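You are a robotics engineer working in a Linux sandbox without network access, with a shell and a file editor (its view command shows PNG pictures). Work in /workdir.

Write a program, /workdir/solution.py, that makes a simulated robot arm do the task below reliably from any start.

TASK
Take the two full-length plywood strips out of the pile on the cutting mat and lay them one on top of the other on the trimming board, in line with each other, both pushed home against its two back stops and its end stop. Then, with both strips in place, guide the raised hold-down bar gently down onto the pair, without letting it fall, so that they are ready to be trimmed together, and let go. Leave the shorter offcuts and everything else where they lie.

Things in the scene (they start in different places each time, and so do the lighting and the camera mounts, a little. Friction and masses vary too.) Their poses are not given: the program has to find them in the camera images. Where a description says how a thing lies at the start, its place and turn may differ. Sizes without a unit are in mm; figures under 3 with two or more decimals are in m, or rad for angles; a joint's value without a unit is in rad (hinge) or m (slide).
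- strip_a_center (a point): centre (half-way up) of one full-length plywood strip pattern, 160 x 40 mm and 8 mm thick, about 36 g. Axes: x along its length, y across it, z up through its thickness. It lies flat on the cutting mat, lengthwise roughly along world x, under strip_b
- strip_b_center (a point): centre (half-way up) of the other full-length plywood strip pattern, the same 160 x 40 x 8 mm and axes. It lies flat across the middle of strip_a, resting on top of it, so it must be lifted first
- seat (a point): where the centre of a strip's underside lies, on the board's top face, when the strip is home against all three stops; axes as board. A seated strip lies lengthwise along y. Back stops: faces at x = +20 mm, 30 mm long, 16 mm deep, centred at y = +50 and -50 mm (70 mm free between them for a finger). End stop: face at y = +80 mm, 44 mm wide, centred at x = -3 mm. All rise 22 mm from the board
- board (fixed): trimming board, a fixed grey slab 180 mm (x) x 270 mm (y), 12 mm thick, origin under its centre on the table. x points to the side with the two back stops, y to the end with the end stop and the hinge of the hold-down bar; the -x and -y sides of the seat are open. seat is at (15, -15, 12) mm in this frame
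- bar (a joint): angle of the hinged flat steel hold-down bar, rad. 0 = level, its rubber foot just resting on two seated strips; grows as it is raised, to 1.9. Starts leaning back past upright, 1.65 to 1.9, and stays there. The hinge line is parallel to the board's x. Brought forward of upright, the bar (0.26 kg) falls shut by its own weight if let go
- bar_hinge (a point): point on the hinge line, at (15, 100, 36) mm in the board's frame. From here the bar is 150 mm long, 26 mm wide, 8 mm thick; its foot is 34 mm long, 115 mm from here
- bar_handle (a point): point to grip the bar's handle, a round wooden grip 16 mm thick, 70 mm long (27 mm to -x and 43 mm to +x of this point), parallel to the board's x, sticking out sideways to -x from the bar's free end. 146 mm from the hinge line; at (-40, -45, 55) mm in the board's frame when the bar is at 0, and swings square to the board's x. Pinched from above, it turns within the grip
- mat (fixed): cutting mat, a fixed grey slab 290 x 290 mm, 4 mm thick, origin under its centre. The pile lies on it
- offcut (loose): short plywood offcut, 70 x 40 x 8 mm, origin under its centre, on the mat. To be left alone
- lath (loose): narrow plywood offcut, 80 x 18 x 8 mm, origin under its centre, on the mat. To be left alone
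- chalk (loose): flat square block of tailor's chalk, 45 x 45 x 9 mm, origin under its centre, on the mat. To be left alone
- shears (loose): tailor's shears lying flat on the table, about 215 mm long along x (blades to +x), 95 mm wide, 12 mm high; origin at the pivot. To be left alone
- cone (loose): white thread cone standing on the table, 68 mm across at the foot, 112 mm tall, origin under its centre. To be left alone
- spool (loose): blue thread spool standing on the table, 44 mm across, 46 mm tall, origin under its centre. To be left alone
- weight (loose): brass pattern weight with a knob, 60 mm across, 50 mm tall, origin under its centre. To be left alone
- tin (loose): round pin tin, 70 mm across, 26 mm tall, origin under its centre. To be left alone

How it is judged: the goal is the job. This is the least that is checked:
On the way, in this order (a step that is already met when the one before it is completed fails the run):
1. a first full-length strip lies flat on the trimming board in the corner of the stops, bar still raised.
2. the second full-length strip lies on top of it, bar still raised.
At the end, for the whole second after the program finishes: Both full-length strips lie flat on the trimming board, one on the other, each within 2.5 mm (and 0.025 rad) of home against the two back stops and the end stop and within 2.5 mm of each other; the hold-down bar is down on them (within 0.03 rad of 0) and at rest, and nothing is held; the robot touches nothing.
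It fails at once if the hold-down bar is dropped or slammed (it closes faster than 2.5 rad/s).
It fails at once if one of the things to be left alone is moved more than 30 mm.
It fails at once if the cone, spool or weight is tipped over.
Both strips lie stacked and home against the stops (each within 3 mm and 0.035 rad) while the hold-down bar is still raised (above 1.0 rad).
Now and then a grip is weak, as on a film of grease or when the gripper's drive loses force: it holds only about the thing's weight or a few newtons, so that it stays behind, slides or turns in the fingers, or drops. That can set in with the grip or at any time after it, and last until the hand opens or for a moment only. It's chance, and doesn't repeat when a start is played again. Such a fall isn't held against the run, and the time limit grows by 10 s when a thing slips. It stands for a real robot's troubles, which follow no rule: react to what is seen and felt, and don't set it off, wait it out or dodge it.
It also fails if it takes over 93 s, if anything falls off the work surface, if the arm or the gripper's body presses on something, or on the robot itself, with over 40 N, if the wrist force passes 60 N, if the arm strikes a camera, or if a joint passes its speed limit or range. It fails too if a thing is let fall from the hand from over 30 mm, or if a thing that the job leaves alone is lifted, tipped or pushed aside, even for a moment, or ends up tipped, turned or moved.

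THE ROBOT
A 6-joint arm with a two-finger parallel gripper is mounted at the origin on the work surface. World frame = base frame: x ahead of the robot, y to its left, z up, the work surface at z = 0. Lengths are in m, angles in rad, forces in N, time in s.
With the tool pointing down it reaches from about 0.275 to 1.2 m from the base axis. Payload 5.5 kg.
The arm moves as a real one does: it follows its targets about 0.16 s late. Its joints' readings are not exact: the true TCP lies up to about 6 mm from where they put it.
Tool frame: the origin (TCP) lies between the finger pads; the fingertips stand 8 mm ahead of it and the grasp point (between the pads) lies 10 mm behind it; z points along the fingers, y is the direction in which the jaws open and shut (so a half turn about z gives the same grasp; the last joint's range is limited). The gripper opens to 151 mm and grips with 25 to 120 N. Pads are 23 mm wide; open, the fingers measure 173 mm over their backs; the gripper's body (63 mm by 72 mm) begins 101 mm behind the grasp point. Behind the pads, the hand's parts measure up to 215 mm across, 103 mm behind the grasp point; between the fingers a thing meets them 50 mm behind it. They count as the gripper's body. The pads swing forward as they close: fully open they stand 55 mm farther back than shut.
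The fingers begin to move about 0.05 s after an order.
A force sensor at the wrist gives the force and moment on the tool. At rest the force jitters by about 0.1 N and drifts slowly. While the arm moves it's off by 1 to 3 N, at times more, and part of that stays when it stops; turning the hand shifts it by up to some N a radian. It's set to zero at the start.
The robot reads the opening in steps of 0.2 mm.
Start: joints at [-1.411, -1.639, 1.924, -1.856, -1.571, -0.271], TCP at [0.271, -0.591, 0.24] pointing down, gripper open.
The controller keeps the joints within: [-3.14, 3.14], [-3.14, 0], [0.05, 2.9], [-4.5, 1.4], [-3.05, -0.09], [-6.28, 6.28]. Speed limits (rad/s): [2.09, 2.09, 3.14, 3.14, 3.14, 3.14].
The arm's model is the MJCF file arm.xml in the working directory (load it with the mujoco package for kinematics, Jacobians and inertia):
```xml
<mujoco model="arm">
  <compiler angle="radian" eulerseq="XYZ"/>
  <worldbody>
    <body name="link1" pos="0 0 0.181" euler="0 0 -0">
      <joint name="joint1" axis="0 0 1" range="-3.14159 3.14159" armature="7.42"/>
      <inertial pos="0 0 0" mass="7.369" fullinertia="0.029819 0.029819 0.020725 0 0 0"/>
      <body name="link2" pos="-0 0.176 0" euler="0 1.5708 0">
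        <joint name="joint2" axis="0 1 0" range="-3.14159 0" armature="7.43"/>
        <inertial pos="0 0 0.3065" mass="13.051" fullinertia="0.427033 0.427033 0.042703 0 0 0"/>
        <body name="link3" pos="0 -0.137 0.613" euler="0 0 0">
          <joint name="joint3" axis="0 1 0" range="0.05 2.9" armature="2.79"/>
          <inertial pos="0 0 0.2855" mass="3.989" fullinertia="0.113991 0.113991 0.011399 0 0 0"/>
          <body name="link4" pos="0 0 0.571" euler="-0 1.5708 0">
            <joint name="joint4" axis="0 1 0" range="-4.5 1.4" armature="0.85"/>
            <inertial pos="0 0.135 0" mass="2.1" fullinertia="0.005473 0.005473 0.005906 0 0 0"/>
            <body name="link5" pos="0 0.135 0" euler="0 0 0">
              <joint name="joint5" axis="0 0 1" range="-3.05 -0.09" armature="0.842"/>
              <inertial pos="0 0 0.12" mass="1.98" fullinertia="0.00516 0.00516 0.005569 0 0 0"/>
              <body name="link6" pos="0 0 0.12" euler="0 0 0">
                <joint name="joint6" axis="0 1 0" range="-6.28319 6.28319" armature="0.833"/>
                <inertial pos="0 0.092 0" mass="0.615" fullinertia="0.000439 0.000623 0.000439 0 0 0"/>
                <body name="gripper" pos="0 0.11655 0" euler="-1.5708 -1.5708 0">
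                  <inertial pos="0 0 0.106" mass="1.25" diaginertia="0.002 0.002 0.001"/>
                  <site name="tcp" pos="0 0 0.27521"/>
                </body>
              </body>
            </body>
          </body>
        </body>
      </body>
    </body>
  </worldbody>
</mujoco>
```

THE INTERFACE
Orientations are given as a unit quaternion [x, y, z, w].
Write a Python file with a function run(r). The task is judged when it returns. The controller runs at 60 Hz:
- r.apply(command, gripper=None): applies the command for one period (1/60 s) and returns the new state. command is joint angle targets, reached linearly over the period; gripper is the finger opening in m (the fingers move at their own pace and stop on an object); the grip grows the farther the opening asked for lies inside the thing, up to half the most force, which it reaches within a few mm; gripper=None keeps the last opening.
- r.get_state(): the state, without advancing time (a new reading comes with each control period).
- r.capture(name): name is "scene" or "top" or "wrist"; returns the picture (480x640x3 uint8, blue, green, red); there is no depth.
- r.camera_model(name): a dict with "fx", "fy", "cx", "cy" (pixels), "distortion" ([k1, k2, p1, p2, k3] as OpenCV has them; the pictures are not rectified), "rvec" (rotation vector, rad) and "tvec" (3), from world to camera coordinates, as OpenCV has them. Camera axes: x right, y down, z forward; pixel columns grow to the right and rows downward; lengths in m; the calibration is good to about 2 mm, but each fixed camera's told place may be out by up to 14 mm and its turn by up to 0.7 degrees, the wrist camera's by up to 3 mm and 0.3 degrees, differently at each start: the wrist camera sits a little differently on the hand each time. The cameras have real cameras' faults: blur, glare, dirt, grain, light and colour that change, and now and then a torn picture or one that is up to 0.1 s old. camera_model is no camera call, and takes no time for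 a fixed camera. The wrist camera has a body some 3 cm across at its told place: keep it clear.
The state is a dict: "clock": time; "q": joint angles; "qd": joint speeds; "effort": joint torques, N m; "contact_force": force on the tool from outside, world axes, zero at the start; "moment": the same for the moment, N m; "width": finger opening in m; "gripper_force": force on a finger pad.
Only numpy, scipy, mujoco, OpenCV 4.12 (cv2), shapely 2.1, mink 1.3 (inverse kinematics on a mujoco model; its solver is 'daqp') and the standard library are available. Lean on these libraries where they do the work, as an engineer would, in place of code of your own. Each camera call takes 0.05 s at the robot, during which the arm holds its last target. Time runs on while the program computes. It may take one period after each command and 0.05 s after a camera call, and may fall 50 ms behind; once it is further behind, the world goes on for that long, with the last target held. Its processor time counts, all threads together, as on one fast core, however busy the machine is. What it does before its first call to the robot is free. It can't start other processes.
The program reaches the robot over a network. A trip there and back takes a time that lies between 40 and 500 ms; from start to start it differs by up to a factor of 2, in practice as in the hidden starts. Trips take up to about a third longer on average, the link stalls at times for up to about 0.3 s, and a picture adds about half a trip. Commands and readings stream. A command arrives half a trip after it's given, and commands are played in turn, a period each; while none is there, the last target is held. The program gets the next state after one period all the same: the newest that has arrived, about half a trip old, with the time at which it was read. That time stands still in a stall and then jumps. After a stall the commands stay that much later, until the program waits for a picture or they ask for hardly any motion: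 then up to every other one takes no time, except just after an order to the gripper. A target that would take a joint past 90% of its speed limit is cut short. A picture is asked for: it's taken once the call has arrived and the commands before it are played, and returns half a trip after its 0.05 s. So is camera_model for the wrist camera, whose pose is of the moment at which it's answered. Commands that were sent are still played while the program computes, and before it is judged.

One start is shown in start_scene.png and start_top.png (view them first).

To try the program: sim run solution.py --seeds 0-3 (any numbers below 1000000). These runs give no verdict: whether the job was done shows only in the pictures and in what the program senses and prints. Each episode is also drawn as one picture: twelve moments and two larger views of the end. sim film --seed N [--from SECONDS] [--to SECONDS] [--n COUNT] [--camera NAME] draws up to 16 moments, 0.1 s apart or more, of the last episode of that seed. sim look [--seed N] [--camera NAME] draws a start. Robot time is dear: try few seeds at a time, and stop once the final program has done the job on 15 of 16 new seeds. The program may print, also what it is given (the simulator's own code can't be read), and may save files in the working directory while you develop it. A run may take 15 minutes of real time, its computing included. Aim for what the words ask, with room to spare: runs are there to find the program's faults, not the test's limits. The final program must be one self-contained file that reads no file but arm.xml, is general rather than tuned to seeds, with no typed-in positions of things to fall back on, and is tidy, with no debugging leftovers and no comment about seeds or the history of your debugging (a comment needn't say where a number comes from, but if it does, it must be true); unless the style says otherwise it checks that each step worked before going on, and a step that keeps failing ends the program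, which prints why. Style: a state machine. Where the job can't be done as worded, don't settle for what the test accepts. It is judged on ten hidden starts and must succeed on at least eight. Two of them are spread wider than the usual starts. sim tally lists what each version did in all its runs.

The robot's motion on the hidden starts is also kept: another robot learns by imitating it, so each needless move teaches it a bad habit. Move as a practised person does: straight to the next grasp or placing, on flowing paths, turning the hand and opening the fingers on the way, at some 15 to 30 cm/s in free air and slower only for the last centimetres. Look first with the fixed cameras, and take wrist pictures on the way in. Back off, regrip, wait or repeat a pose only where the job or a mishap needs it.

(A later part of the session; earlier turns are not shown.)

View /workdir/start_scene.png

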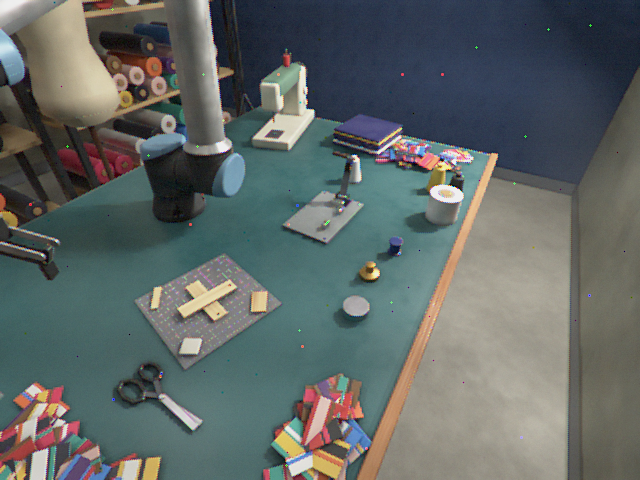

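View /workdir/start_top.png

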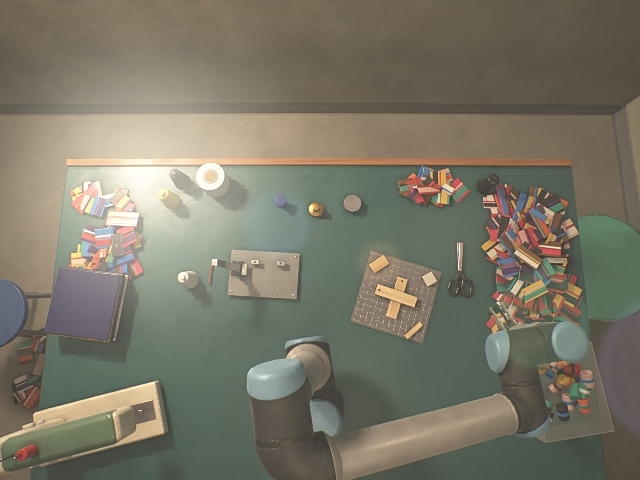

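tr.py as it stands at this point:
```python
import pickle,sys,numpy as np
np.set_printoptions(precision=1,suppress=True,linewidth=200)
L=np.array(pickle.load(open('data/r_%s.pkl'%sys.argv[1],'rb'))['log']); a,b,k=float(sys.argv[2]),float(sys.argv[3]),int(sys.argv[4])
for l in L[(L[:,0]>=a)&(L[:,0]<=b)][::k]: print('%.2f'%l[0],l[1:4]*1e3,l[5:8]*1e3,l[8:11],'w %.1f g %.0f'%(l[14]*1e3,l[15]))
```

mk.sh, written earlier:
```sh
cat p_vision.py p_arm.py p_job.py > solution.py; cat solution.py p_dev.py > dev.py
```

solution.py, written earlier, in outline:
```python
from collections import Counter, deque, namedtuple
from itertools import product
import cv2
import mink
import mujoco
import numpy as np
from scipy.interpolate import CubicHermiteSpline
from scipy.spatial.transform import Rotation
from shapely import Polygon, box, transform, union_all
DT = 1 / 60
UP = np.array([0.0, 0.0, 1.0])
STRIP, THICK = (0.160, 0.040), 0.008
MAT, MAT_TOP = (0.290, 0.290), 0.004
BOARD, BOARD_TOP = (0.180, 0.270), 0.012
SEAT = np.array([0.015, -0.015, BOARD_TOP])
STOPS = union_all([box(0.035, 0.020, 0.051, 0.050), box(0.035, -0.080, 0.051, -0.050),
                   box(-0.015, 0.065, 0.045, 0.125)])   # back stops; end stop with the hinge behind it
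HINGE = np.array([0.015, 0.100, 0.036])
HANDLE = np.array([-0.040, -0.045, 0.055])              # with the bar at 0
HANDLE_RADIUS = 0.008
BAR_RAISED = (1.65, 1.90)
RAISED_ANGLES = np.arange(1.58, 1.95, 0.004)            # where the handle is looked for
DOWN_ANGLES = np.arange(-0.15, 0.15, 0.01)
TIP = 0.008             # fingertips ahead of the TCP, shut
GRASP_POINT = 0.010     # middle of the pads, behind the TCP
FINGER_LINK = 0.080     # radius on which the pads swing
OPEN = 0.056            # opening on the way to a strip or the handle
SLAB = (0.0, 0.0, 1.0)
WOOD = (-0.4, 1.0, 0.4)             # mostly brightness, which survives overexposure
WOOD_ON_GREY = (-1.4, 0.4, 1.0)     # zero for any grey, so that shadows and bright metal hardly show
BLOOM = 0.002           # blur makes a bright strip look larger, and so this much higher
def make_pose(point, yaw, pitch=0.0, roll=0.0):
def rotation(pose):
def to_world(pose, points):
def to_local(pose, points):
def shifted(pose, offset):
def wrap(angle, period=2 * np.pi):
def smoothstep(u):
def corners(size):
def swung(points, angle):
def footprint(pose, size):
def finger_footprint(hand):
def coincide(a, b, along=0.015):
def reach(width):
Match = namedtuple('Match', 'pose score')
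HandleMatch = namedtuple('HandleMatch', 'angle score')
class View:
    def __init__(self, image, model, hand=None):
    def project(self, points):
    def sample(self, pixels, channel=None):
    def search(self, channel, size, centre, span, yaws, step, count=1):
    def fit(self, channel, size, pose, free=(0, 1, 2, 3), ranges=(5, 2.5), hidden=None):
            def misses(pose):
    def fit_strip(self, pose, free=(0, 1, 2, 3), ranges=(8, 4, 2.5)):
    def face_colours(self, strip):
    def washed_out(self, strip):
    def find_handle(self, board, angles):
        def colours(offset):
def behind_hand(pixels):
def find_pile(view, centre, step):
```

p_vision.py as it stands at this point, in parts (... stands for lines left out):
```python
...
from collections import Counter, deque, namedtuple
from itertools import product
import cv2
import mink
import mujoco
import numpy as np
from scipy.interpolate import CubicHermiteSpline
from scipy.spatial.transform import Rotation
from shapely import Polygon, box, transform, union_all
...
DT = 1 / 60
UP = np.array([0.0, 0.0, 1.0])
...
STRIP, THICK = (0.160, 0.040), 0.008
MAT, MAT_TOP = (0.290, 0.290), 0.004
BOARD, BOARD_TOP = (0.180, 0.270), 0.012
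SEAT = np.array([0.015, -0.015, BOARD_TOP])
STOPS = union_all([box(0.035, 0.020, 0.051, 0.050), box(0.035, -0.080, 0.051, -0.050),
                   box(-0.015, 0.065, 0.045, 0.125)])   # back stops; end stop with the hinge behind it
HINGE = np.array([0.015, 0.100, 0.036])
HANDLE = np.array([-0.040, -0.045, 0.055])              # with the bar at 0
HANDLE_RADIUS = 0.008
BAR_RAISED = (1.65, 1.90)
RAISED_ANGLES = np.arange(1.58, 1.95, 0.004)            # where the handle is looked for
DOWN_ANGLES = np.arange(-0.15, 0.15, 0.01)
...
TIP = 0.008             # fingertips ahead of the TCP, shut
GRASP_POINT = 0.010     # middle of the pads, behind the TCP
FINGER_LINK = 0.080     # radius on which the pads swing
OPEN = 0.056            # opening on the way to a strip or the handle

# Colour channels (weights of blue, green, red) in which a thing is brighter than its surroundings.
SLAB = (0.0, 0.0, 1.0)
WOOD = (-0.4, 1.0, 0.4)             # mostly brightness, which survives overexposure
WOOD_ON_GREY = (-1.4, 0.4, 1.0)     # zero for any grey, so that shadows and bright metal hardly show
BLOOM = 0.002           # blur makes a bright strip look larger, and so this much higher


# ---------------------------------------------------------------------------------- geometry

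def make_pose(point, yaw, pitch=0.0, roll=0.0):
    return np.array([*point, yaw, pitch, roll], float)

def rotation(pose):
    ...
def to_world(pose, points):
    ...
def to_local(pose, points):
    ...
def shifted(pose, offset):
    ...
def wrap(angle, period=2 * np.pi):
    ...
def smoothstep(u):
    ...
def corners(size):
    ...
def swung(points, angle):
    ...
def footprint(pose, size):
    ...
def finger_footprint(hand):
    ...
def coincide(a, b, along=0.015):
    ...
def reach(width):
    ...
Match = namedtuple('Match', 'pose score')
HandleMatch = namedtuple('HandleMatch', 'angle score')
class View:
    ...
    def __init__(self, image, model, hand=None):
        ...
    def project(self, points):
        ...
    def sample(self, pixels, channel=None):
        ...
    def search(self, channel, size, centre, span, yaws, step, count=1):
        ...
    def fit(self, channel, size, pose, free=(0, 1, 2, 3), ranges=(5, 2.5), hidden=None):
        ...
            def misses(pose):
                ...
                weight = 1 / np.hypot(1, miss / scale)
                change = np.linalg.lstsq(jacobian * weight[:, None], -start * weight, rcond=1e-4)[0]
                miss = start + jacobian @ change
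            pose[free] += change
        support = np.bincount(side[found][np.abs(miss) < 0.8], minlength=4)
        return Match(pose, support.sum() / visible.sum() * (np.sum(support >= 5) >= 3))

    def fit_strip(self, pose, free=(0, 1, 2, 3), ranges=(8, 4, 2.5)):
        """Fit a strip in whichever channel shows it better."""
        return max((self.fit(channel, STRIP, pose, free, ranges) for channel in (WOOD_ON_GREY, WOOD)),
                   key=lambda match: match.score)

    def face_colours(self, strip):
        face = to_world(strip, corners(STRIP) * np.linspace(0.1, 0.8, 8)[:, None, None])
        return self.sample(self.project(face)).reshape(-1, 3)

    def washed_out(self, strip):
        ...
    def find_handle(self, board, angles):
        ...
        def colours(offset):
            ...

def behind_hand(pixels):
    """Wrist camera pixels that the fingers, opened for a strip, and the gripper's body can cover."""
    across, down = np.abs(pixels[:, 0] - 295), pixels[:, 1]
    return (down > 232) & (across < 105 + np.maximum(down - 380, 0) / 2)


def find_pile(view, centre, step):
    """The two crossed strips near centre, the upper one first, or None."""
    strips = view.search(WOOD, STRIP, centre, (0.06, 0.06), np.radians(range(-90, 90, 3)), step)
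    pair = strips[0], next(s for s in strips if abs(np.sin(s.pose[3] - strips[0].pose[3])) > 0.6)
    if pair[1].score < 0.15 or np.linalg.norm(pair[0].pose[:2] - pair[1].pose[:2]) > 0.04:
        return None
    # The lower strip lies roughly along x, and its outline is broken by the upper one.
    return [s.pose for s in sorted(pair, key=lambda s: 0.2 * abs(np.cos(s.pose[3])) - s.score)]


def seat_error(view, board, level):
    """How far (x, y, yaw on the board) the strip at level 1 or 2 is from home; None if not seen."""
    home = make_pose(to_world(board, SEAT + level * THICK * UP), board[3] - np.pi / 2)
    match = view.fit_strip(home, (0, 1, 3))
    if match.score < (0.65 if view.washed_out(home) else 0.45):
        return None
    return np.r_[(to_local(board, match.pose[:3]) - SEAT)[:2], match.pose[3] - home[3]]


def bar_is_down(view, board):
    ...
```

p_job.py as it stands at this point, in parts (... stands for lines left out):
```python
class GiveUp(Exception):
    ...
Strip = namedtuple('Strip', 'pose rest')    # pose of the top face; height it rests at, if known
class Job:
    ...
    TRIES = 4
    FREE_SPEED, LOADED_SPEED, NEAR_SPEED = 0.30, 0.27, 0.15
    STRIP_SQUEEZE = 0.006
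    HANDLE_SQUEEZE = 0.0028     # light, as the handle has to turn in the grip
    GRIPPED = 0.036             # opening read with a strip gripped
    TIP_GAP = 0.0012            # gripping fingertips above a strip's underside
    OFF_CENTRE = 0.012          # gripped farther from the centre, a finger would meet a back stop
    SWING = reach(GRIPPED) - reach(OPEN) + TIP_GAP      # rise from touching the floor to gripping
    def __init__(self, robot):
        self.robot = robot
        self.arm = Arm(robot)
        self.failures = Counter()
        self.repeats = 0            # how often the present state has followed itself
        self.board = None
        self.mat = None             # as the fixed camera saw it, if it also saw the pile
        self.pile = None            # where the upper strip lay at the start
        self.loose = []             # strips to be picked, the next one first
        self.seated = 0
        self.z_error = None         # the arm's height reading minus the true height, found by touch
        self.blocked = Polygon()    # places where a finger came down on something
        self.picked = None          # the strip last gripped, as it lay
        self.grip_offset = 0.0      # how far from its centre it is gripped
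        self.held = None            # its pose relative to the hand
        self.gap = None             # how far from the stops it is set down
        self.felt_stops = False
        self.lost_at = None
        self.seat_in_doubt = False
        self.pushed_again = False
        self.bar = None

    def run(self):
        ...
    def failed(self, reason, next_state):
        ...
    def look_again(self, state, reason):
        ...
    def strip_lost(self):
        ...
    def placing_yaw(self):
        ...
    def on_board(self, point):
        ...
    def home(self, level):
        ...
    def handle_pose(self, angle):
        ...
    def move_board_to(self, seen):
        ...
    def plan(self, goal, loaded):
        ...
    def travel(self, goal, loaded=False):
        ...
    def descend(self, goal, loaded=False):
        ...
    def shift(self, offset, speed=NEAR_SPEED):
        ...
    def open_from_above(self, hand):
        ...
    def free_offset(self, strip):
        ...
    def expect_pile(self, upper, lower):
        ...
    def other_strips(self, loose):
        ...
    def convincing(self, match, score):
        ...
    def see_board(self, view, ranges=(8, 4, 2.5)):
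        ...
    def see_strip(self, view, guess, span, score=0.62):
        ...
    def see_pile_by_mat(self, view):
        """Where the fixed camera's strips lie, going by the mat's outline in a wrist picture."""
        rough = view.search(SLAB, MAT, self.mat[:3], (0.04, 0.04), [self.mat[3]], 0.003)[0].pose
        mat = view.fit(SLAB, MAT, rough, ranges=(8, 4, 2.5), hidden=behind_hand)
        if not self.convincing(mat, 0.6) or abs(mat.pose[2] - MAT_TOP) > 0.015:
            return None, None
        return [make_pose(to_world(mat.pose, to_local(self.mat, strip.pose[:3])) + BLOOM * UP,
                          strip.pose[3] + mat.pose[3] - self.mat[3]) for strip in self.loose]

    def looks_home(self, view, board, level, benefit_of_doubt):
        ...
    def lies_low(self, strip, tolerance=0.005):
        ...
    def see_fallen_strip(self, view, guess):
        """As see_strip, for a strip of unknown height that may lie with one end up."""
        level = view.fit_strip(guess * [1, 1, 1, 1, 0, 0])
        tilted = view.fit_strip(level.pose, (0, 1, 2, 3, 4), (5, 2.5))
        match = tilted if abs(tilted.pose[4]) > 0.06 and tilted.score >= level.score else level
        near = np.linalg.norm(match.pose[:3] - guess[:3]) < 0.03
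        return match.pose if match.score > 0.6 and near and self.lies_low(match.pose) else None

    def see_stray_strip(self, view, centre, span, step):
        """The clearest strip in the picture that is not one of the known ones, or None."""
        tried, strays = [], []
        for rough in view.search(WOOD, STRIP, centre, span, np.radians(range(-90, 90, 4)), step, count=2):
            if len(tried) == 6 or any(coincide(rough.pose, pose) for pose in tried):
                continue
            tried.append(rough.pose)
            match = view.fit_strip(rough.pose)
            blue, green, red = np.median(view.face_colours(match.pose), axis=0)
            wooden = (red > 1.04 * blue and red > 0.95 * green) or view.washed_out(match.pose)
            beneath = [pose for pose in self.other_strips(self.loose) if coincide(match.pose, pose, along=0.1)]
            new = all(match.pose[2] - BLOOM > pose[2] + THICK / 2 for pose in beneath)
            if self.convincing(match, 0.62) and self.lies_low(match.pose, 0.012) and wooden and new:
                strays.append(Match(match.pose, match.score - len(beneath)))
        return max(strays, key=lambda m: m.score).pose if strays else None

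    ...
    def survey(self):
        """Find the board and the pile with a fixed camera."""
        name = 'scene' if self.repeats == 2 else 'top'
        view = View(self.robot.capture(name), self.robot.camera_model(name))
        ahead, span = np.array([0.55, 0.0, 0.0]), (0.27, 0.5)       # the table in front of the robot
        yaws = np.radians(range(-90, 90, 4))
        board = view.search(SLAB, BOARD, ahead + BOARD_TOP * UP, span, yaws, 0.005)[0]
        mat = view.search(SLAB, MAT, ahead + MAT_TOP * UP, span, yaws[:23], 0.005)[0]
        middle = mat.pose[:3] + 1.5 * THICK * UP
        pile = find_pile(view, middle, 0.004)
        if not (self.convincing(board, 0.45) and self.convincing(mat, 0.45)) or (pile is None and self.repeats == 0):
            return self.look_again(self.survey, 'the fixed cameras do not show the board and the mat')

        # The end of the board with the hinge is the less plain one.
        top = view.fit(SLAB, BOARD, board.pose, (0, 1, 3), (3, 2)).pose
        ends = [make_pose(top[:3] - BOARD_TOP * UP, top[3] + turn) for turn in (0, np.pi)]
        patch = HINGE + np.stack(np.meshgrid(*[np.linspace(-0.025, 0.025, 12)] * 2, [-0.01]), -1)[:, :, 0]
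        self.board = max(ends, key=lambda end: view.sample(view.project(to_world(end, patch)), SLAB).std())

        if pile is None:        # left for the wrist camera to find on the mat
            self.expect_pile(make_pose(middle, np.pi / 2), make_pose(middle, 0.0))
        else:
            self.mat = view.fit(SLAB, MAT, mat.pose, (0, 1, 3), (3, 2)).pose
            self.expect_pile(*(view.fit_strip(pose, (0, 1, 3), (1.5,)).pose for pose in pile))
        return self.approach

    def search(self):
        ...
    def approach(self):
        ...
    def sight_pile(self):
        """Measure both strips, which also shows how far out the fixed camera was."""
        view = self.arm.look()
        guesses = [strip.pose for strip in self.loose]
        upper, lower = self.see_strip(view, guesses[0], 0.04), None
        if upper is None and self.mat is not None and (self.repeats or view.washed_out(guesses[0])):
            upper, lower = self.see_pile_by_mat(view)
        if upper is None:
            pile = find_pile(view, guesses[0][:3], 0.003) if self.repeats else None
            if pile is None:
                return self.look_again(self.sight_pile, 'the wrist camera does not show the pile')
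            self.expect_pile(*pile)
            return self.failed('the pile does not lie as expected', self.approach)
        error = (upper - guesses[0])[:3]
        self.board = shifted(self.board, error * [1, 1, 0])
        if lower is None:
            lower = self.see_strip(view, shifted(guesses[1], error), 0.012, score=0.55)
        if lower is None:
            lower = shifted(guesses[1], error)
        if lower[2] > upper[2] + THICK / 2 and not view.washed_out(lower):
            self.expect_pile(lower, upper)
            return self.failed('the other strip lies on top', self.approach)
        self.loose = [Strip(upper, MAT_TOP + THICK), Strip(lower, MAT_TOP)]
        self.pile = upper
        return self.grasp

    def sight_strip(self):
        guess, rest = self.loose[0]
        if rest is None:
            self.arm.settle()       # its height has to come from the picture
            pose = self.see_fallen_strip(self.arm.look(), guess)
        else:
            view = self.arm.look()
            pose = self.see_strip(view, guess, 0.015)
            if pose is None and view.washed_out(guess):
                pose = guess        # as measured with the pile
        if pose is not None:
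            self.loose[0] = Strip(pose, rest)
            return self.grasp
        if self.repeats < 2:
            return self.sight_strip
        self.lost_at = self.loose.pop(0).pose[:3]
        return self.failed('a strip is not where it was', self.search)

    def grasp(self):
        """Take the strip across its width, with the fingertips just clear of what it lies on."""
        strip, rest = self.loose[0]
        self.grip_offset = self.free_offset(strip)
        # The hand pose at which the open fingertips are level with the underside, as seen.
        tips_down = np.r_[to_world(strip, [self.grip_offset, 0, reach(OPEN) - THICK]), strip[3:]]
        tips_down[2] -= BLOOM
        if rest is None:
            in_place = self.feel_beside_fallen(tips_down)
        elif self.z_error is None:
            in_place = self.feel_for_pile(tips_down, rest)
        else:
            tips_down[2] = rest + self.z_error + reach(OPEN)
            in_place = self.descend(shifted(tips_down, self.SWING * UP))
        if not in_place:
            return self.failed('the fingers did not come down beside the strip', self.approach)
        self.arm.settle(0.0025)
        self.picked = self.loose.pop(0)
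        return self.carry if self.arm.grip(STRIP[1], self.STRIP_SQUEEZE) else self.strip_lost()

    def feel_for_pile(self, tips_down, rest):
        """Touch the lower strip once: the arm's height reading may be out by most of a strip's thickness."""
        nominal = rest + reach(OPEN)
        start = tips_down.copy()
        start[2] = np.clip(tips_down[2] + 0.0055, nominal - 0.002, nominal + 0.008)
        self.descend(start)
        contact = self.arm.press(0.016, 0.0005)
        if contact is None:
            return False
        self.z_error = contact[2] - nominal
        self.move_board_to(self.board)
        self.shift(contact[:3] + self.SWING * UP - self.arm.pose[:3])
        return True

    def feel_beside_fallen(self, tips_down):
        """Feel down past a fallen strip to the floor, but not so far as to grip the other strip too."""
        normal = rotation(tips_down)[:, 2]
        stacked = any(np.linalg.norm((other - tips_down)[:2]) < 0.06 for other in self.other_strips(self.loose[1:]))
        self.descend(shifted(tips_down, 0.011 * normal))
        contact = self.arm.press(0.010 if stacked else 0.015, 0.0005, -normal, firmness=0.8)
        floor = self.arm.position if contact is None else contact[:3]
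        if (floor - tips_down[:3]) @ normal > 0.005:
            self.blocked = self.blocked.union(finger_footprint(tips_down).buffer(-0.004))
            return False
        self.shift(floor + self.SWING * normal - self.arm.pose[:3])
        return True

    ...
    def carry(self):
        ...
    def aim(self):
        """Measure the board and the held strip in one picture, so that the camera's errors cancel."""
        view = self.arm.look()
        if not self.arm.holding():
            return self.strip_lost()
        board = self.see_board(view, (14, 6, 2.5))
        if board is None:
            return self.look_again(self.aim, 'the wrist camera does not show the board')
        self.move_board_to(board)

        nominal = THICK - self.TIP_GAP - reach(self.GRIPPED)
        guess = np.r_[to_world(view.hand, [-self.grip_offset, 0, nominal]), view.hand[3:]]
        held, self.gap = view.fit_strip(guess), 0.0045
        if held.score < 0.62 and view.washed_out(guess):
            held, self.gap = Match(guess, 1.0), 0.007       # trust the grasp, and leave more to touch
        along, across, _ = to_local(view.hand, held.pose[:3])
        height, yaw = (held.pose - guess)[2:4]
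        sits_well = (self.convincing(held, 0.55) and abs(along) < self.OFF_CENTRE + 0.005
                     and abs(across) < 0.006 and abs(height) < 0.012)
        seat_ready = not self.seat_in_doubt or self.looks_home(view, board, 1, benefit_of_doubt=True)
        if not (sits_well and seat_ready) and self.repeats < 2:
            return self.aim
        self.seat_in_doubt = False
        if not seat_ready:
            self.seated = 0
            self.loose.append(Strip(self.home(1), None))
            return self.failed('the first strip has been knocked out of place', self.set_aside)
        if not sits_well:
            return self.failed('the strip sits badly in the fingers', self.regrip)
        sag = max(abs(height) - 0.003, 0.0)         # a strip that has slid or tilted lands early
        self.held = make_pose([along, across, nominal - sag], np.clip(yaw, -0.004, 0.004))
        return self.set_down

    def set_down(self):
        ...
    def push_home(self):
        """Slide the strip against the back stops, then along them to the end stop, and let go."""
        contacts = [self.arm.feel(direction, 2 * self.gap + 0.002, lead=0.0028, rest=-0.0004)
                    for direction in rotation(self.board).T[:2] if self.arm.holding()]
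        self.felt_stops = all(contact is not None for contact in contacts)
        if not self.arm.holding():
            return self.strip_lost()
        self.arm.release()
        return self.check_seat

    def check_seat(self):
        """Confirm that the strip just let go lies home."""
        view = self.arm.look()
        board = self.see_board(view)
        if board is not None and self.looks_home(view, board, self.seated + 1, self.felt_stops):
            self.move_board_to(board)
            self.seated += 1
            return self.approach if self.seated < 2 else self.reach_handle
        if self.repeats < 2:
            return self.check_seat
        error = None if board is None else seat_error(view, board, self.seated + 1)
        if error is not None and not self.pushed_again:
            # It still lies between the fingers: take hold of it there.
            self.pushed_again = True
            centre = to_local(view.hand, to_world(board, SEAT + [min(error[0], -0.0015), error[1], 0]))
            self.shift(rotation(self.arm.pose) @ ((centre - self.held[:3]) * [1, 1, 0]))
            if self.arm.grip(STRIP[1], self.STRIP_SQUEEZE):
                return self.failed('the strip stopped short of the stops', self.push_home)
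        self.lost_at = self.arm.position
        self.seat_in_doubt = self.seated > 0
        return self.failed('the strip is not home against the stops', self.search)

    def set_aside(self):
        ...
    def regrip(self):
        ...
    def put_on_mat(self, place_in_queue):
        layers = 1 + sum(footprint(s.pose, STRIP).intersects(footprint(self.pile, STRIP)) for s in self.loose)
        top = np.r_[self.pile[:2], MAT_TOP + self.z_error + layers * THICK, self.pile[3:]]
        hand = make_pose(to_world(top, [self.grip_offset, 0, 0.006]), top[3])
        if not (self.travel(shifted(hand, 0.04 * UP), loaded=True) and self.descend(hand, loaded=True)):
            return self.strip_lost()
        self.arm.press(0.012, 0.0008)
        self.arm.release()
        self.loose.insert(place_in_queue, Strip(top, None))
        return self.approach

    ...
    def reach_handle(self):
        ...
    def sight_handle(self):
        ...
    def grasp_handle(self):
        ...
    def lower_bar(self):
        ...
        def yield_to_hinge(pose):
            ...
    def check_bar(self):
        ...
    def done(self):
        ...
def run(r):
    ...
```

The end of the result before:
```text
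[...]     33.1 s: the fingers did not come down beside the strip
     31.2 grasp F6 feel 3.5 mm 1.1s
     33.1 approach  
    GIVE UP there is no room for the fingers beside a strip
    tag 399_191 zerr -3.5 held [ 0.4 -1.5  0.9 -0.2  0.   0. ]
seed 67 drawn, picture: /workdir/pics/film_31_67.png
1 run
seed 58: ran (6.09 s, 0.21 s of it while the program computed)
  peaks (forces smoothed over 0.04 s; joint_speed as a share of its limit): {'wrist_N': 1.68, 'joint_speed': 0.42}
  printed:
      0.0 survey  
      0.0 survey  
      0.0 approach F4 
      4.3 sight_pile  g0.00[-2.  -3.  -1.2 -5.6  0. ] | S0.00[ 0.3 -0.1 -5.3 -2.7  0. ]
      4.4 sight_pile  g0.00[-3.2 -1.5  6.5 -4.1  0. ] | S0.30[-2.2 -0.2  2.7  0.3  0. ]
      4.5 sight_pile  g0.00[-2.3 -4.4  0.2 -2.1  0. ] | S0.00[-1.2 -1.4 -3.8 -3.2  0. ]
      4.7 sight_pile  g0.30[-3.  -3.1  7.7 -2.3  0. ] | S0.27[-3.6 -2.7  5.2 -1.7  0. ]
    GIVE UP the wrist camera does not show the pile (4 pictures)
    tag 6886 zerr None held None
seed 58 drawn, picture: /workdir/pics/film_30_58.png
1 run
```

```bash
cd /workdir; python tr.py 430_106 9.2 9.8 2; python -c "
import pickle,cv2
g=lambda t:pickle.load(open('data/r_%s.pkl'%t,'rb'))
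A=g('430_106')['views'];B=g('399_191')['views'];C=g('6886');E=g('401_248')['views']
T=[A[-2]['im'],A[-1]['im'],B[-1]['im'],C['views'][1]['im'],C['top'][0],E[3]['im']]
cv2.imwrite('z.png',cv2.vconcat([cv2.hconcat(T[i:i+3]) for i in (0,3)]))"
```

View /workdir/z.png

```text
9.20 [509.1 222.   15.7] [509. 222.  17.] [-0.3  1.7 -0.3] w 36.1 g 62
9.23 [509.1 222.   15.6] [509.  221.9  16.8] [-0.2  1.4 -0.4] w 36.1 g 62
9.28 [509.1 222.   15.3] [509.  222.   16.5] [-0.2  1.3  0.1] w 36.1 g 62
9.31 [509.1 222.   15.1] [509.1 222.   16.3] [-0.2  1.4  0.6] w 36.1 g 62
9.33 [509.1 222.   15. ] [509.1 222.   16.2] [-1.6  1.3  7.1] w 36.1 g 62
9.38 [509.3 222.   17. ] [509.3 222.   16.2] [-3.8  1.  11.9] w 36.1 g 63
9.41 [509.9 221.9  17. ] [509.5 222.   16.1] [-4.5  1.  15.6] w 36.1 g 63
9.44 [510.  221.9  17. ] [509.6 222.   16.1] [-2.8  1.1 11.1] w 36.1 g 63
9.47 [510.  222.5  17. ] [509.6 222.   16.2] [-0.   1.5  0.9] w 36.1 g 62
9.51 [510.1 223.   17. ] [509.5 221.9  16.3] [-0.8  1.5  0.1] w 36.1 g 62
9.54 [510.1 223.6  17. ] [509.6 222.   16.5] [-0.4  1.4 -0.2] w 36.1 g 62
9.57 [510.1 224.2  17. ] [509.7 222.1  16.6] [-0.5  1.  -0.2] w 36.1 g 62
9.60 [510.2 224.7  17. ] [509.8 222.2  16.7] [-0.4  1.2  0.2] w 36.1 g 62
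9.64 [510.2 225.2  17. ] [509.9 222.6  16.8] [-0.4  1.2 -0.3] w 36.1 g 62
9.67 [510.2 225.6  17. ] [509.9 222.9  16.9] [-0.5  0.8 -0.3] w 36.1 g 62
9.71 [510.2 226.   17. ] [510.  223.4  16.9] [-0.2  1.   0.2] w 36.1 g 62
9.74 [510.2 226.4  17. ] [510.1 223.9  16.9] [ 0.1  0.9 -0.3] w 36.1 g 62
9.78 [510.3 226.8  17. ] [510.1 224.3  16.9] [ 0.1  1.  -0.3] w 36.1 g 62
9.80 [510.3 227.4  17. ] [510.1 224.7  17. ] [-0.2  1.1 -0.2] w 36.1 g 62
```

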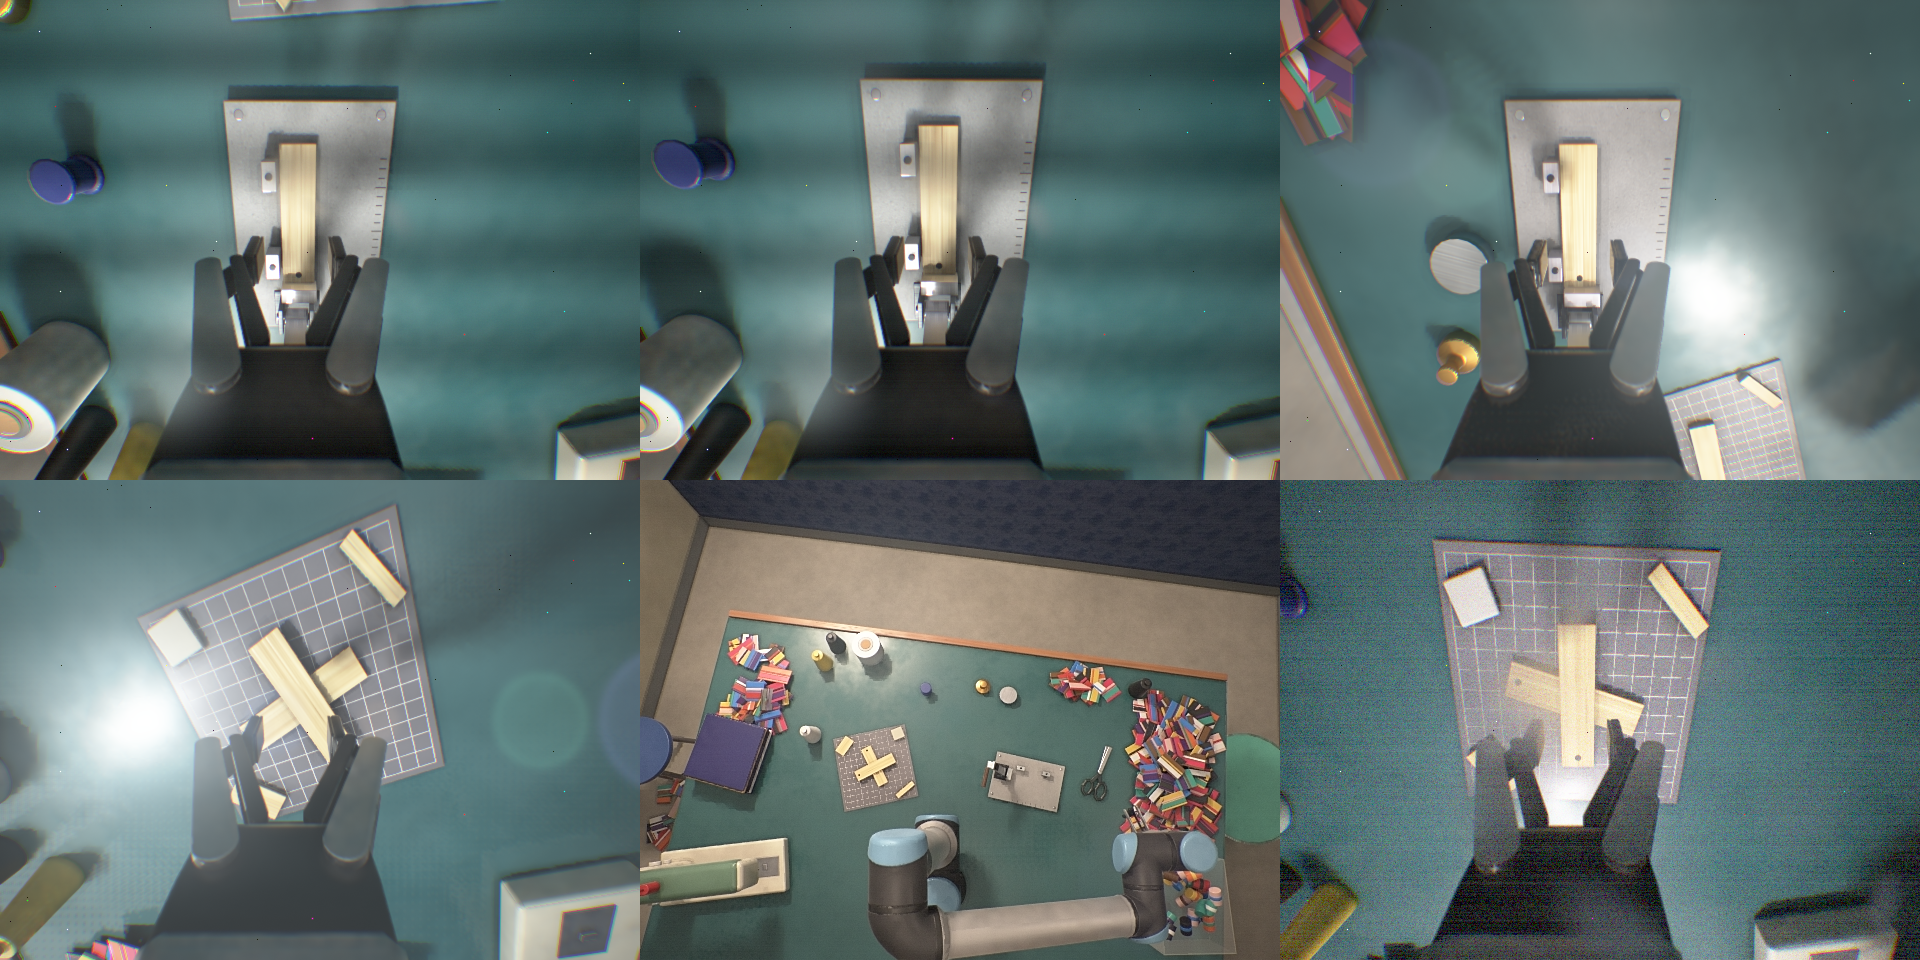

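```bash
cd /workdir; python - <<'E'
def sub(s,a,b):
    assert s.count(a)==1,(s.count(a),a)
    return s.replace(a,b)
s=open('p_vision.py').read()
s=sub(s,"BLOOM = 0.002           # blur makes a bright strip look larger, and so this much higher\n","")
s=sub(s,'''def seat_error(view, board, level):
    """How far (x, y, yaw on the board) the strip at level 1 or 2 is from home; None if not seen."""''','''def seat_error(view, board, level, guess=(0.0, 0.0, 0.0)):
    """How far (x, y, yaw on the board) the strip at level 1 or 2 is from home; None if not seen."""''')
s=sub(s,"""    match = view.fit_strip(home, (0, 1, 3))
""","""    start = shifted(home, rotation(board)[:, :2] @ guess[:2]) + [0, 0, 0, guess[2], 0, 0]
    end_stop = view.project(to_world(board, SEAT + [0, STRIP[0] / 2 - 0.004, level * THICK]))

    def mirrored(pixels):       # the end stop's face reflects the strip, which blurs that end
        return pixels[:, 1] > end_stop[1]

    match = view.fit_strip(start, (0, 1, 3), hidden=mirrored)
""")
s=sub(s,'''ranges=(8, 4, 2.5)):
        """Fit a strip in whichever channel shows it better."""
        return max((self.fit(channel, STRIP, pose, free, ranges) for channel in (WOOD_ON_GREY, WOOD)),
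                   key=lambda match: match.score)''','''ranges=(8, 4, 2.5), hidden=None):
        """Fit a strip by brightness, or by colour if that shows it clearly better."""
        bright, coloured = (self.fit(channel, STRIP, pose, free, ranges, hidden) for channel in (WOOD, WOOD_ON_GREY))
        return coloured if coloured.score > bright.score + 0.04 else bright''')
s=sub(s,'''def find_pile(view, centre, step):''','''def find_pile(view, centre):''')
s=sub(s,"range(-90, 90, 3)), step)","range(-90, 90, 3)), 0.004)")
open('p_vision.py','w').write(s)

s=open('p_arm.py').read()
a=s.index("    def feel("); b=s.index("    def grip(")
s=s[:a]+'''    def feel(self, direction, distance, lead, rest, after_contact):
        """Creep along direction until the hand meets something, then rest that far back from it.

        The target never runs more than lead ahead of the arm, which bounds the force however late
        the readings are. after_contact lets an earlier contact die away first, since it shows in
        all axes. Returns the hand's pose at the contact, or None if there was none.
        """
        start, travel, began, alert = self.pose, 0.0, self.state['clock'], not after_contact
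        while (elapsed := self.state['clock'] - began) < 1.5 + distance / (2 * lead):
            reached = (self.position - start[:3]) @ direction
            load = self.free_force - self.state['contact_force']
            push = load @ direction
            rise = (self.force() - self.state['contact_force']) @ direction
            calm = np.linalg.norm(load - push * direction) < 6.0
            alert = alert or (calm and elapsed > 0.25) or elapsed > 0.8
            if alert and (push > 9.0 or (push > 2.5 and rise > 4.0)):
                self.send(shifted(start, (reached - rest) * direction))
                return shifted(start, reached * direction)
            if reached > distance:
                break
            travel = max(travel, min(travel + 6 * lead * DT, reached + lead))
            self.send(shifted(start, travel * direction))
        return None

    def press(self, distance, rest, down=-UP, firmness=1.0):
        """Feel downwards. The arm is stiff that way, the more so the nearer the hand is to its base."""
        return self.feel(down, distance, firmness * 0.0024 * np.hypot(*self.pose[:2]), rest, after_contact=False)

    def slide(self, direction, distance):
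        """Feel sideways, and keep leaning lightly on what is met."""
        return self.feel(direction, distance, 0.0028, -0.0004, after_contact=True)

'''+s[b:]
open('p_arm.py','w').write(s)

s=open('p_job.py').read()
s=sub(s,"self.arm.feel(direction, 2 * self.gap + 0.002, lead=0.0028, rest=-0.0004)","self.arm.slide(direction, 2 * self.gap + 0.001)")
s=sub(s,"# as the fixed camera saw it, if it also saw the pile","# as the fixed camera saw it")
s=sub(s,"        self.blocked = Polygon()    #","        self.sight_error = 0.0      # height seen by the wrist camera minus the arm's reading\n        self.blocked = Polygon()    #")
s=sub(s,"to_local(self.mat, strip.pose[:3])) + BLOOM * UP,","to_local(self.mat, strip.pose[:3])),")
s=s.replace("BLOOM","self.sight_error")
a=s.index("        middle = mat.pose[:3]"); b=s.index("        # The end of the board")
s=s[:a]+'''        pile = find_pile(view, mat.pose[:3] + 1.5 * THICK * UP)
        if pile is None or not (self.convincing(board, 0.45) and self.convincing(mat, 0.45)):
            return self.look_again(self.survey, 'the fixed cameras do not show the board and the pile')

'''+s[b:]
a=s.index("        if pile is None:        # left"); b=s.index("        return self.approach\n\n    def search")
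s=s[:a]+'''        self.mat = view.fit(SLAB, MAT, mat.pose, (0, 1, 3), (3, 2)).pose
        self.expect_pile(*(view.fit_strip(pose, (0, 1, 3), (1.5,)).pose for pose in pile))
'''+s[b:]
s=sub(s,"if upper is None and self.mat is not None and (","if upper is None and (")
a=s.index("            pile = find_pile(view, guesses"); b=s.index("        error = (upper - guesses")
s=s[:a]+"            return self.look_again(self.sight_pile, 'the wrist camera does not show the pile')\n"+s[b:]
s=sub(s,"tips_down[2] + 0.0055","tips_down[2] + 0.004")
s=sub(s,"self.z_error = contact[2] - nominal","self.z_error, self.sight_error = contact[2] - nominal, tips_down[2] - contact[2]")
s=sub(s,"            self.move_board_to(board)\n            self.seated += 1","            self.move_board_to(board)\n            self.sight_error = board[2] - self.z_error      # better than before, as the arm stood still\n            self.seated += 1")
s=sub(s,"tilted.score >= level.score else","tilted.score > level.score + 0.04 else")
s=sub(s,"@ normal > 0.005:","@ normal > 0.0055:")
s=sub(s,"        self.picked = self.loose.pop(0)\n","        self.picked, self.blocked = self.loose.pop(0), Polygon()\n")
s=sub(s,"self.loose.insert(place_in_queue, Strip(top, None))","self.loose.insert(place_in_queue, Strip(top, MAT_TOP + (layers - 1) * THICK))")
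a=s.index("    def sight_strip("); b=s.index("    def grasp(self)")
s=s[:a]+'''    def sight_strip(self):
        guess, rest = self.loose[0]
        if rest is None:
            self.arm.settle()       # its height has to come from the picture
        view = self.arm.look()
        pose = self.see_strip_at_seat(view, guess)
        if pose is not None:
            rest = BOARD_TOP + self.seated * THICK
        elif rest is None:
            pose = self.see_fallen_strip(view, guess)
        else:
            pose = self.see_strip(view, guess, 0.015)
            if pose is None and view.washed_out(guess):
                pose = guess        # as measured with the pile
        if pose is not None:
            self.loose[0] = Strip(pose, rest)
            return self.grasp
        if self.repeats < 2:
            return self.sight_strip
        self.lost_at = self.loose.pop(0).pose[:3]
        return self.failed('a strip is not where it was', self.search)

'''+s[b:]
s=sub(s,'''    def see_stray_strip(''','''    def see_strip_at_seat(self, view, guess):
        """As see_strip, for a strip that lies flat in the seat but not home."""
        level = self.seated + 1
        facing_seat = abs(wrap(view.hand[3] - self.placing_yaw)) < 0.25
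        board = self.see_board(view) if facing_seat and coincide(guess, self.home(level), along=0.025) else None
        if board is None:
            return None
        off = np.minimum(to_local(self.board, guess[:3]) - SEAT, 0)
        error = seat_error(view, board, level, (off[0], off[1], wrap(guess[3] - self.placing_yaw)))
        if error is None or error[:2].max() > 0.0015:       # it would be lying on a stop
            return None
        return make_pose(to_world(board, SEAT + [*error[:2], level * THICK]), board[3] - np.pi / 2 + error[2])

    def see_stray_strip(''')
open('p_job.py','w').write(s)
E
. ./mk.sh
cat > t6.py <<'E'
from solution import *
import pickle,glob
E=[]
for fn in sorted(glob.glob('data/r_*')):
    for v in pickle.load(open(fn,'rb'))['views']:
        if v['state']!='check_seat': continue
        V=View(v['im'],v['model'],v['hand']); b=shifted(V.fit(SLAB,BOARD,shifted(v['board'],BOARD_TOP*UP),ranges=(8,4,2.5),hidden=behind_hand).pose,-BOARD_TOP*UP)
        e=seat_error(V,b,v['seated']+1); E.append('None' if e is None else '%.1f,%.1f,%.1f'%(e[0]*1e3,e[1]*1e3,np.degrees(e[2])))
print(' | '.join(E))
E
python t6.py
mkf a "(lambda j,s,p: s=='lower_bar' and p[2]<.135,14)"
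cat >> dev_a.py <<'E'
_f2=Arm.slide; _n=[0]
def f2(s,d,dist):
    if abs(d[1])>.9:
        _n[0]+=1
        if _n[0]==2: return None
    return _f2(s,d,dist)
Arm.slide=f2
E
mkf c "(lambda j,s,p: s=='carry' and j.seated==1 and p[2]>.03,14)"
cat >> dev_c.py <<'E'
_lh=Job.looks_home; _n=[0]
def lh(j,*a,**k):
    if _L['state']=='aim' and _n[0]<3: _n[0]+=1; return False
    return _lh(j,*a,**k)
Job.looks_home=lh
E
mkf d "(lambda j,s,p: s=='set_down' and j.seated==0 and p[2]<.05,14)"
cat >> dev_d.py <<'E'
_h=Arm.holding; _n=[0]
def h(s):
    if _L['state']=='lower_bar' and _n[0]<3: _n[0]+=1; return _n[0]<3
    return _h(s)
Arm.holding=h
E
(sim run dev_a.py --seeds 57 > a.log & sim run dev_c.py --seeds 67 > c.log & sim run dev_d.py --seeds 58 > d.log ; wait); cat a.log c.log d.log | cut -c1-170
```

```text
0.2,-0.1,0.0 | 0.4,-0.1,0.3 | 0.1,-0.5,0.3 | -3.2,0.0,-0.0 | -3.2,0.2,-0.0 | -3.2,0.0,-0.1 | -2.2,-0.4,0.0 | -2.2,-0.3,0.1 | -2.2,-0.3,0.1 | 0.3,-0.2,-0.1 | 0.4,0.3,0.2 | 0.2,-0.2,-0.1 | 0.1,-0.4,0.0 | 0.1,-0.2,0.0 | -0.3,-0.4,0.1 | 0.1,-0.4,0.1 | 0.2,-0.8,0.1 | 0.3,-0.2,-0.2 | 0.3,-0.1,-0.2 | 0.1,-0.0,-0.1 | 0.3,-0.6,0.1 | 0.2,-0.0,-0.2 | 0.5,-0.1,-0.2 | 0.4,0.1,-0.0 | 0.3,0.2,-0.1 | 0.2,-0.2,0.1 | -0.3,-0.6,0.2 | 0.2,0.5,0.1 | 0.2,-0.4,0.1 | 0.5,-0.0,-0.2 | 0.2,-0.7,-0.0 | -0.1,-0.3,0.1 | -0.0,-0.6,0.2 | 0.1,0.3,0.1 | 0.4,-0.2,0.2 | 0.1,0.5,-0.0 | -0.2,0.3,0.3 | 0.0,-0.5,0.3 | 0.3,-0.5,0.3 | 0.1,-0.1,0.1 | 0.2,-0.2,0.0
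seed 57: stopped at 20.07 s: the force at the wrist passed 60 N (20.07 s, 0.12 s of it while the program computed)
  peaks (forces smoothed over 0.04 s; joint_speed as a share of its limit): {'wrist_N': 62.11, 'joint_speed': 0.33}
  printed:
      0.0 survey  
      0.0 approach F4 
      2.8 sight_pile  S1.00[ 0.7  1.  -1.5 -0.2  0. ] | g0.95[ 0.6 -0.1  1.4 -0.3  0. ] | S0.76[ 0.2 -0.6 -0.5  0.   0. ] | g0.76[ 0.2 -1.9  2.4 -0.1  0. ]
      2.9 grasp F18 feel 6.0 mm 1.5s
      5.8 carry F18 
      7.8 aim  B1.00[-1.  -1.1  0.8 -0.1  0. ] | S0.62[ 1.   0.5 -0.3 -0.1  0. ] | g0.64[ 0.6 -0.1  1.5 -0.2  0. ]
      8.0 set_down F11 feel 2.3 mm 0.7s
      9.5 push_home F18 feel 4.9 mm 0.6s | feel 5.5 mm 0.6s
     10.8 check_seat  B0.94[-0.4  0.1  0.3  0.   0. ] | S0.80[ 0.3  0.1  0.  -0.   0. ] | g0.88[ 0.4 -0.3  0.  -0.4  0. ]
     10.9 approach F4 
     13.1 sight_strip  S1.00[ 0.8 -0.1 -0.4  0.1  0. ] | g1.00[-0.  -0.6  2.1  0.1  0. ]
     13.2 grasp F22 
     14.4 carry F26 
     16.7 aim  B1.00[ 0.2 -0.3  0.8  0.1  0. ] | S0.61[ 1.   0.9 -1.4 -0.3  0. ] | g0.62[ 0.6  0.2  0.2 -0.3  0. ]
     16.8 set_down F11 feel 2.1 mm 0.7s
     18.2 push_home F15 feel 4.9 mm 0.5s
     18.9 check_seat  B0.94[-0.2  0.3  0.2 -0.1  0. ] | S0.83[-0.1 -5.7  0.  -0.1  0. ] | g0.00[ 0.3 -0.   0.   0.1  0. ]
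     19.0 check_seat  B1.00[-0.2  0.4  0.3 -0.1  0. ] | S0.91[-0.2 -5.8  0.  -0.1  0. ] | g0.00[ 0.3 -0.   0.   0.   0. ]
    19.6 s: the strip stopped short of the stops
     19.2 check_seat F11 B0.93[-0.1  0.4  0.4 -0.1  0. ] | S0.91[-0.2 -5.8  0.  -0.   0. ] | g0.00[ 0.3 -0.   0.   0.1  0. ] | S0.91[-0.2 -5.8  0.  -0.   0. ] | g0.00[ 0.
     19.6 push_home F53 
    tag 430_106 zerr -3.5 held [-1.   0.9  0.9 -0.2  0.   0. ]
seed 57 drawn, picture: /workdir/pics/film_35_57.png
1 run
seed 67: ran (57.1 s, 0.13 s of it while the program computed)
  peaks (forces smoothed over 0.04 s; joint_speed as a share of its limit): {'wrist_N': 34.01, 'joint_speed': 0.46}
  printed:
      0.0 survey  
      0.0 approach F3 
      3.8 sight_pile  S1.00[-0.9  2.1 -4.4 -0.4  0. ] | g0.75[-0.4  1.2 -1.4 -0.7  0. ] | S0.86[ 0.3  1.  -0.7 -0.5  0. ] | g0.86[ 0.8 -0.2  2.3 -0.6  0. ]
      4.0 grasp F17 feel 3.1 mm 1.1s
      6.5 carry F19 
      9.3 aim  B1.00[ 1.6  5.2 -2.3 -0.6  0. ] | S0.82[-1.5  0.5 -2.7 -0.3  0. ] | g0.89[-1.6 -0.2 -0.7 -0.2  0. ]
      9.7 set_down F9 feel 2.3 mm 0.8s
     11.3 push_home F19 feel 4.2 mm 0.6s | feel 4.5 mm 0.6s
     12.6 check_seat  B0.99[-1.1  0.2 -2.9  0.4  0. ] | S0.93[0.3 0.  0.  0.1 0. ] | g0.88[ 0.5 -0.5  0.  -0.1  0. ]
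     12.7 approach F3 
     15.3 sight_strip  S1.00[-0.4 -0.5  0.7  0.2  0. ] | g1.00[-1.1 -1.2  3.6  0.2  0. ]
     15.4 grasp F18 
       INJECT 0 16.9 [-194.5  375.9   30.5]
    17.6 s: a strip slipped from the fingers
     16.7 carry F22 
     17.6 search F3 S1.00[ 3.   1.6 -8.8  0.4  0. ] | g1.00[ 2.3  0.5 -5.1  0.3  0. ] | S0.62[ 2.   1.3 -0.9 -0.5  0. ] | g0.56[ 1.1 -0.5  2.9 -0.4  0. ] | S0.83[ 3.6  4.
     18.8 grasp F17 
     20.2 carry F22 
     22.8 aim  B1.00[ 0.6 -0.4 -3.2 -0.2  0. ] | S0.80[-1.5  0.7 -2.8 -0.2  0. ] | g0.85[-1.4 -0.  -0.9 -0.2  0. ]
     23.0 aim  B1.00[ 0.   0.2 -3.7  0.   0. ] | S0.83[-1.6  0.9 -3.3 -0.1  0. ] | g0.89[-1.4  0.2 -1.5 -0.1  0. ]
    23.3 s: the first strip has been knocked out of place
     23.2 aim  B1.00[ 0.   0.2 -3.5 -0.1  0. ] | S0.83[-1.6  0.9 -3.3 -0.1  0. ] | g0.90[-1.4  0.2 -1.6 -0.1  0. ]
     23.3 set_aside F17 feel 5.9 mm 1.7s
     28.2 approach F4 
     30.7 sight_strip F2 B1.00[-0.6 -0.  -2.9  0.1  0. ] | S0.99[ 0.  -0.1  0.   0.   0. ] | g1.00[ 0.3 -0.5  0.   0.1  0. ]
     31.2 grasp F16 
     32.5 carry F19 
     33.5 aim  B1.00[-0.5 -0.1 -2.2  0.2  0. ] | S0.83[-1.5  0.5 -2.8 -0.3  0. ] | g0.86[-1.5 -0.3 -0.7 -0.3  0. ]
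     33.7 set_down F9 feel 1.9 mm 0.7s
     35.1 push_home F21 feel 4.9 mm 0.6s | feel 5.2 mm 0.7s
     36.6 check_seat  B1.00[-0.   0.2 -2.9 -0.1  0. ] | S0.96[0.1 0.  0.  0.2 0. ] | g0.95[ 0.3 -0.5  0.   0.1  0. ]
     36.8 approach F3 
     39.4 sight_strip  S1.00[ 0.5  0.1 -0.6 -0.2  0. ] | g1.00[ 0.9 -0.8  2.7 -0.2  0. ]
     39.6 grasp F17 
     41.2 carry F21 
     43.9 aim  B1.00[ 0.9 -0.3 -2.5 -0.   0. ] | S0.85[-1.7  0.6 -1.4 -0.1  0. ] | g0.91[-1.5 -0.1  0.6 -0.2  0. ]
     44.4 set_down F44 feel 4.5 mm 1.1s
     46.2 push_home F29 feel 4.2 mm 0.5s | feel 4.4 mm 0.6s
     47.6 check_seat  B1.00[-0.9  0.3 -2.8  0.   0. ] | S1.00[ 0.1 -0.2  0.   0.1  0. ] | g0.83[ 0.1 -0.6  0.   0.2  0. ]
     47.7 reach_handle F4 
     49.8 sight_handle  B0.90[-0.8 -4.1 -1.6  0.1  0. ] | bar 1.724 0.70
     50.0 grasp_handle F12 
     51.3 lower_bar F28 feel 7.9 mm 1.4s
     55.6 check_bar  B1.00[ 1.3  0.2 -2.5 -0.1  0. ] | bar -0.030 0.80 | bar 1.736 0.28
    55.8 s: both strips are home and the bar is down on them
     55.8 done  
    tag 399_191 zerr -3.5 held [ 0.2 -1.5  0.9 -0.2  0.   0. ]
seed 67 drawn, picture: /workdir/pics/film_34_67.png
1 run
seed 58: ran (44.13 s, 0.21 s of it while the program computed)
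  peaks (forces smoothed over 0.04 s; joint_speed as a share of its limit): {'wrist_N': 36.12, 'joint_speed': 0.47}
  printed:
      0.0 survey  
      0.0 approach F3 
      4.1 sight_pile  S1.00[-0.7  2.5 -4.3 -0.8  0. ] | g0.91[-0.1  1.5 -0.9 -0.8  0. ] | S0.89[-0.  -1.6  1.1 -0.8  0. ] | g0.80[ 0.8 -2.9  4.  -1.   0. ]
      4.2 grasp F29 feel 3.2 mm 0.9s
      6.5 carry F21 
     10.6 aim  B1.00[-6.6  0.2 -2.7 -0.5  0. ] | S0.67[ 1.8  2.3 -9.2  0.2  0. ] | g0.75[ 1.2  1.3 -6.9  0.   0. ]
       INJECT 0 11.0 [  9.4 -20.9  47.8]
     10.7 set_down F7 feel -0.2 mm 0.3s
    11.8 s: a strip slipped from the fingers
     11.8 push_home  
     11.8 search F9 S1.00[ 0.3  0.5 -7.  -2.5  0. ] | g0.98[ 0.2 -0.6  0.3 -2.5  0. ] | S0.57[-3.4  0.4 -3.9 -1.   0. ] | g0.00[-4.1 -0.4 -2.2 -1.   0. ] | S0.28[ 1.2 -1.
     13.1 approach F1 
     13.5 sight_strip F1 B1.00[ 0.1  0.2 -1.9 -0.2  0. ] | S0.89[-0.3 -0.5  0.   0.2  0. ] | g0.90[-0.2 -1.   0.   0.1  0. ]
     13.8 grasp F16 
     15.0 carry F21 
     16.0 aim  B1.00[ 0.1  0.1 -1.2 -0.1  0. ] | S0.65[ 2.   0.5 -2.   0.1  0. ] | g0.69[ 1.5 -0.1 -0.4 -0.   0. ]
     16.1 set_down F9 feel 1.9 mm 0.7s
     17.6 push_home F22 feel 5.0 mm 0.6s | feel 4.7 mm 0.8s
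     19.3 check_seat  B1.00[-0.1  0.4 -1.8  0.   0. ] | S0.78[ 0.4 -0.3  0.  -0.3  0. ] | g0.78[ 0.4 -0.6  0.  -0.4  0. ]
     19.5 approach F8 
     22.8 sight_strip  S1.00[ 0.7  0.5 -1.9  0.3  0. ] | g1.00[-0.1 -0.2  0.4  0.2  0. ]
     22.9 grasp F20 
     24.1 carry F26 
     28.2 aim  B1.00[-0.  -0.5 -1.3  0.   0. ] | S0.74[ 1.8  0.6 -3.2  0.   0. ] | g0.73[ 1.5 -0.  -1.3 -0.   0. ]
     28.5 set_down F11 feel 2.1 mm 0.8s
     30.1 push_home F23 feel 5.4 mm 0.6s | feel 5.6 mm 0.6s
     31.6 check_seat  B1.00[ 0.   0.4 -1.8 -0.1  0. ] | S0.84[ 0.2 -0.4  0.  -0.2  0. ] | g0.91[ 0.1 -1.1  0.  -0.   0. ]
     31.7 reach_handle F10 
     33.8 sight_handle  B0.97[ 2.1  2.4 -0.6 -0.   0. ] | bar 1.892 0.58
     34.0 grasp_handle F14 
    35.5 s: the handle slipped from the fingers
     35.3 lower_bar F15 
     35.5 reach_handle F2 
     36.3 sight_handle  B0.97[ 0.1  1.9 -2.5 -0.1  0. ] | bar 0.140 0.04 | bar 1.892 0.66 | bar 1.892 0.66
     36.4 grasp_handle F13 
     37.8 lower_bar F27 feel 9.6 mm 1.8s
     42.7 check_bar  B1.00[ 1.3  3.5 -2.  -0.   0. ] | bar -0.040 0.42 | bar 1.604 0.03
    42.8 s: both strips are home and the bar is down on them
     42.8 done  
    tag 406_312 zerr -3.6 held [-0.8  1.8  0.7  0.   0.   0. ]
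seed 58 drawn, picture: /workdir/pics/film_36_58.png
1 run
```

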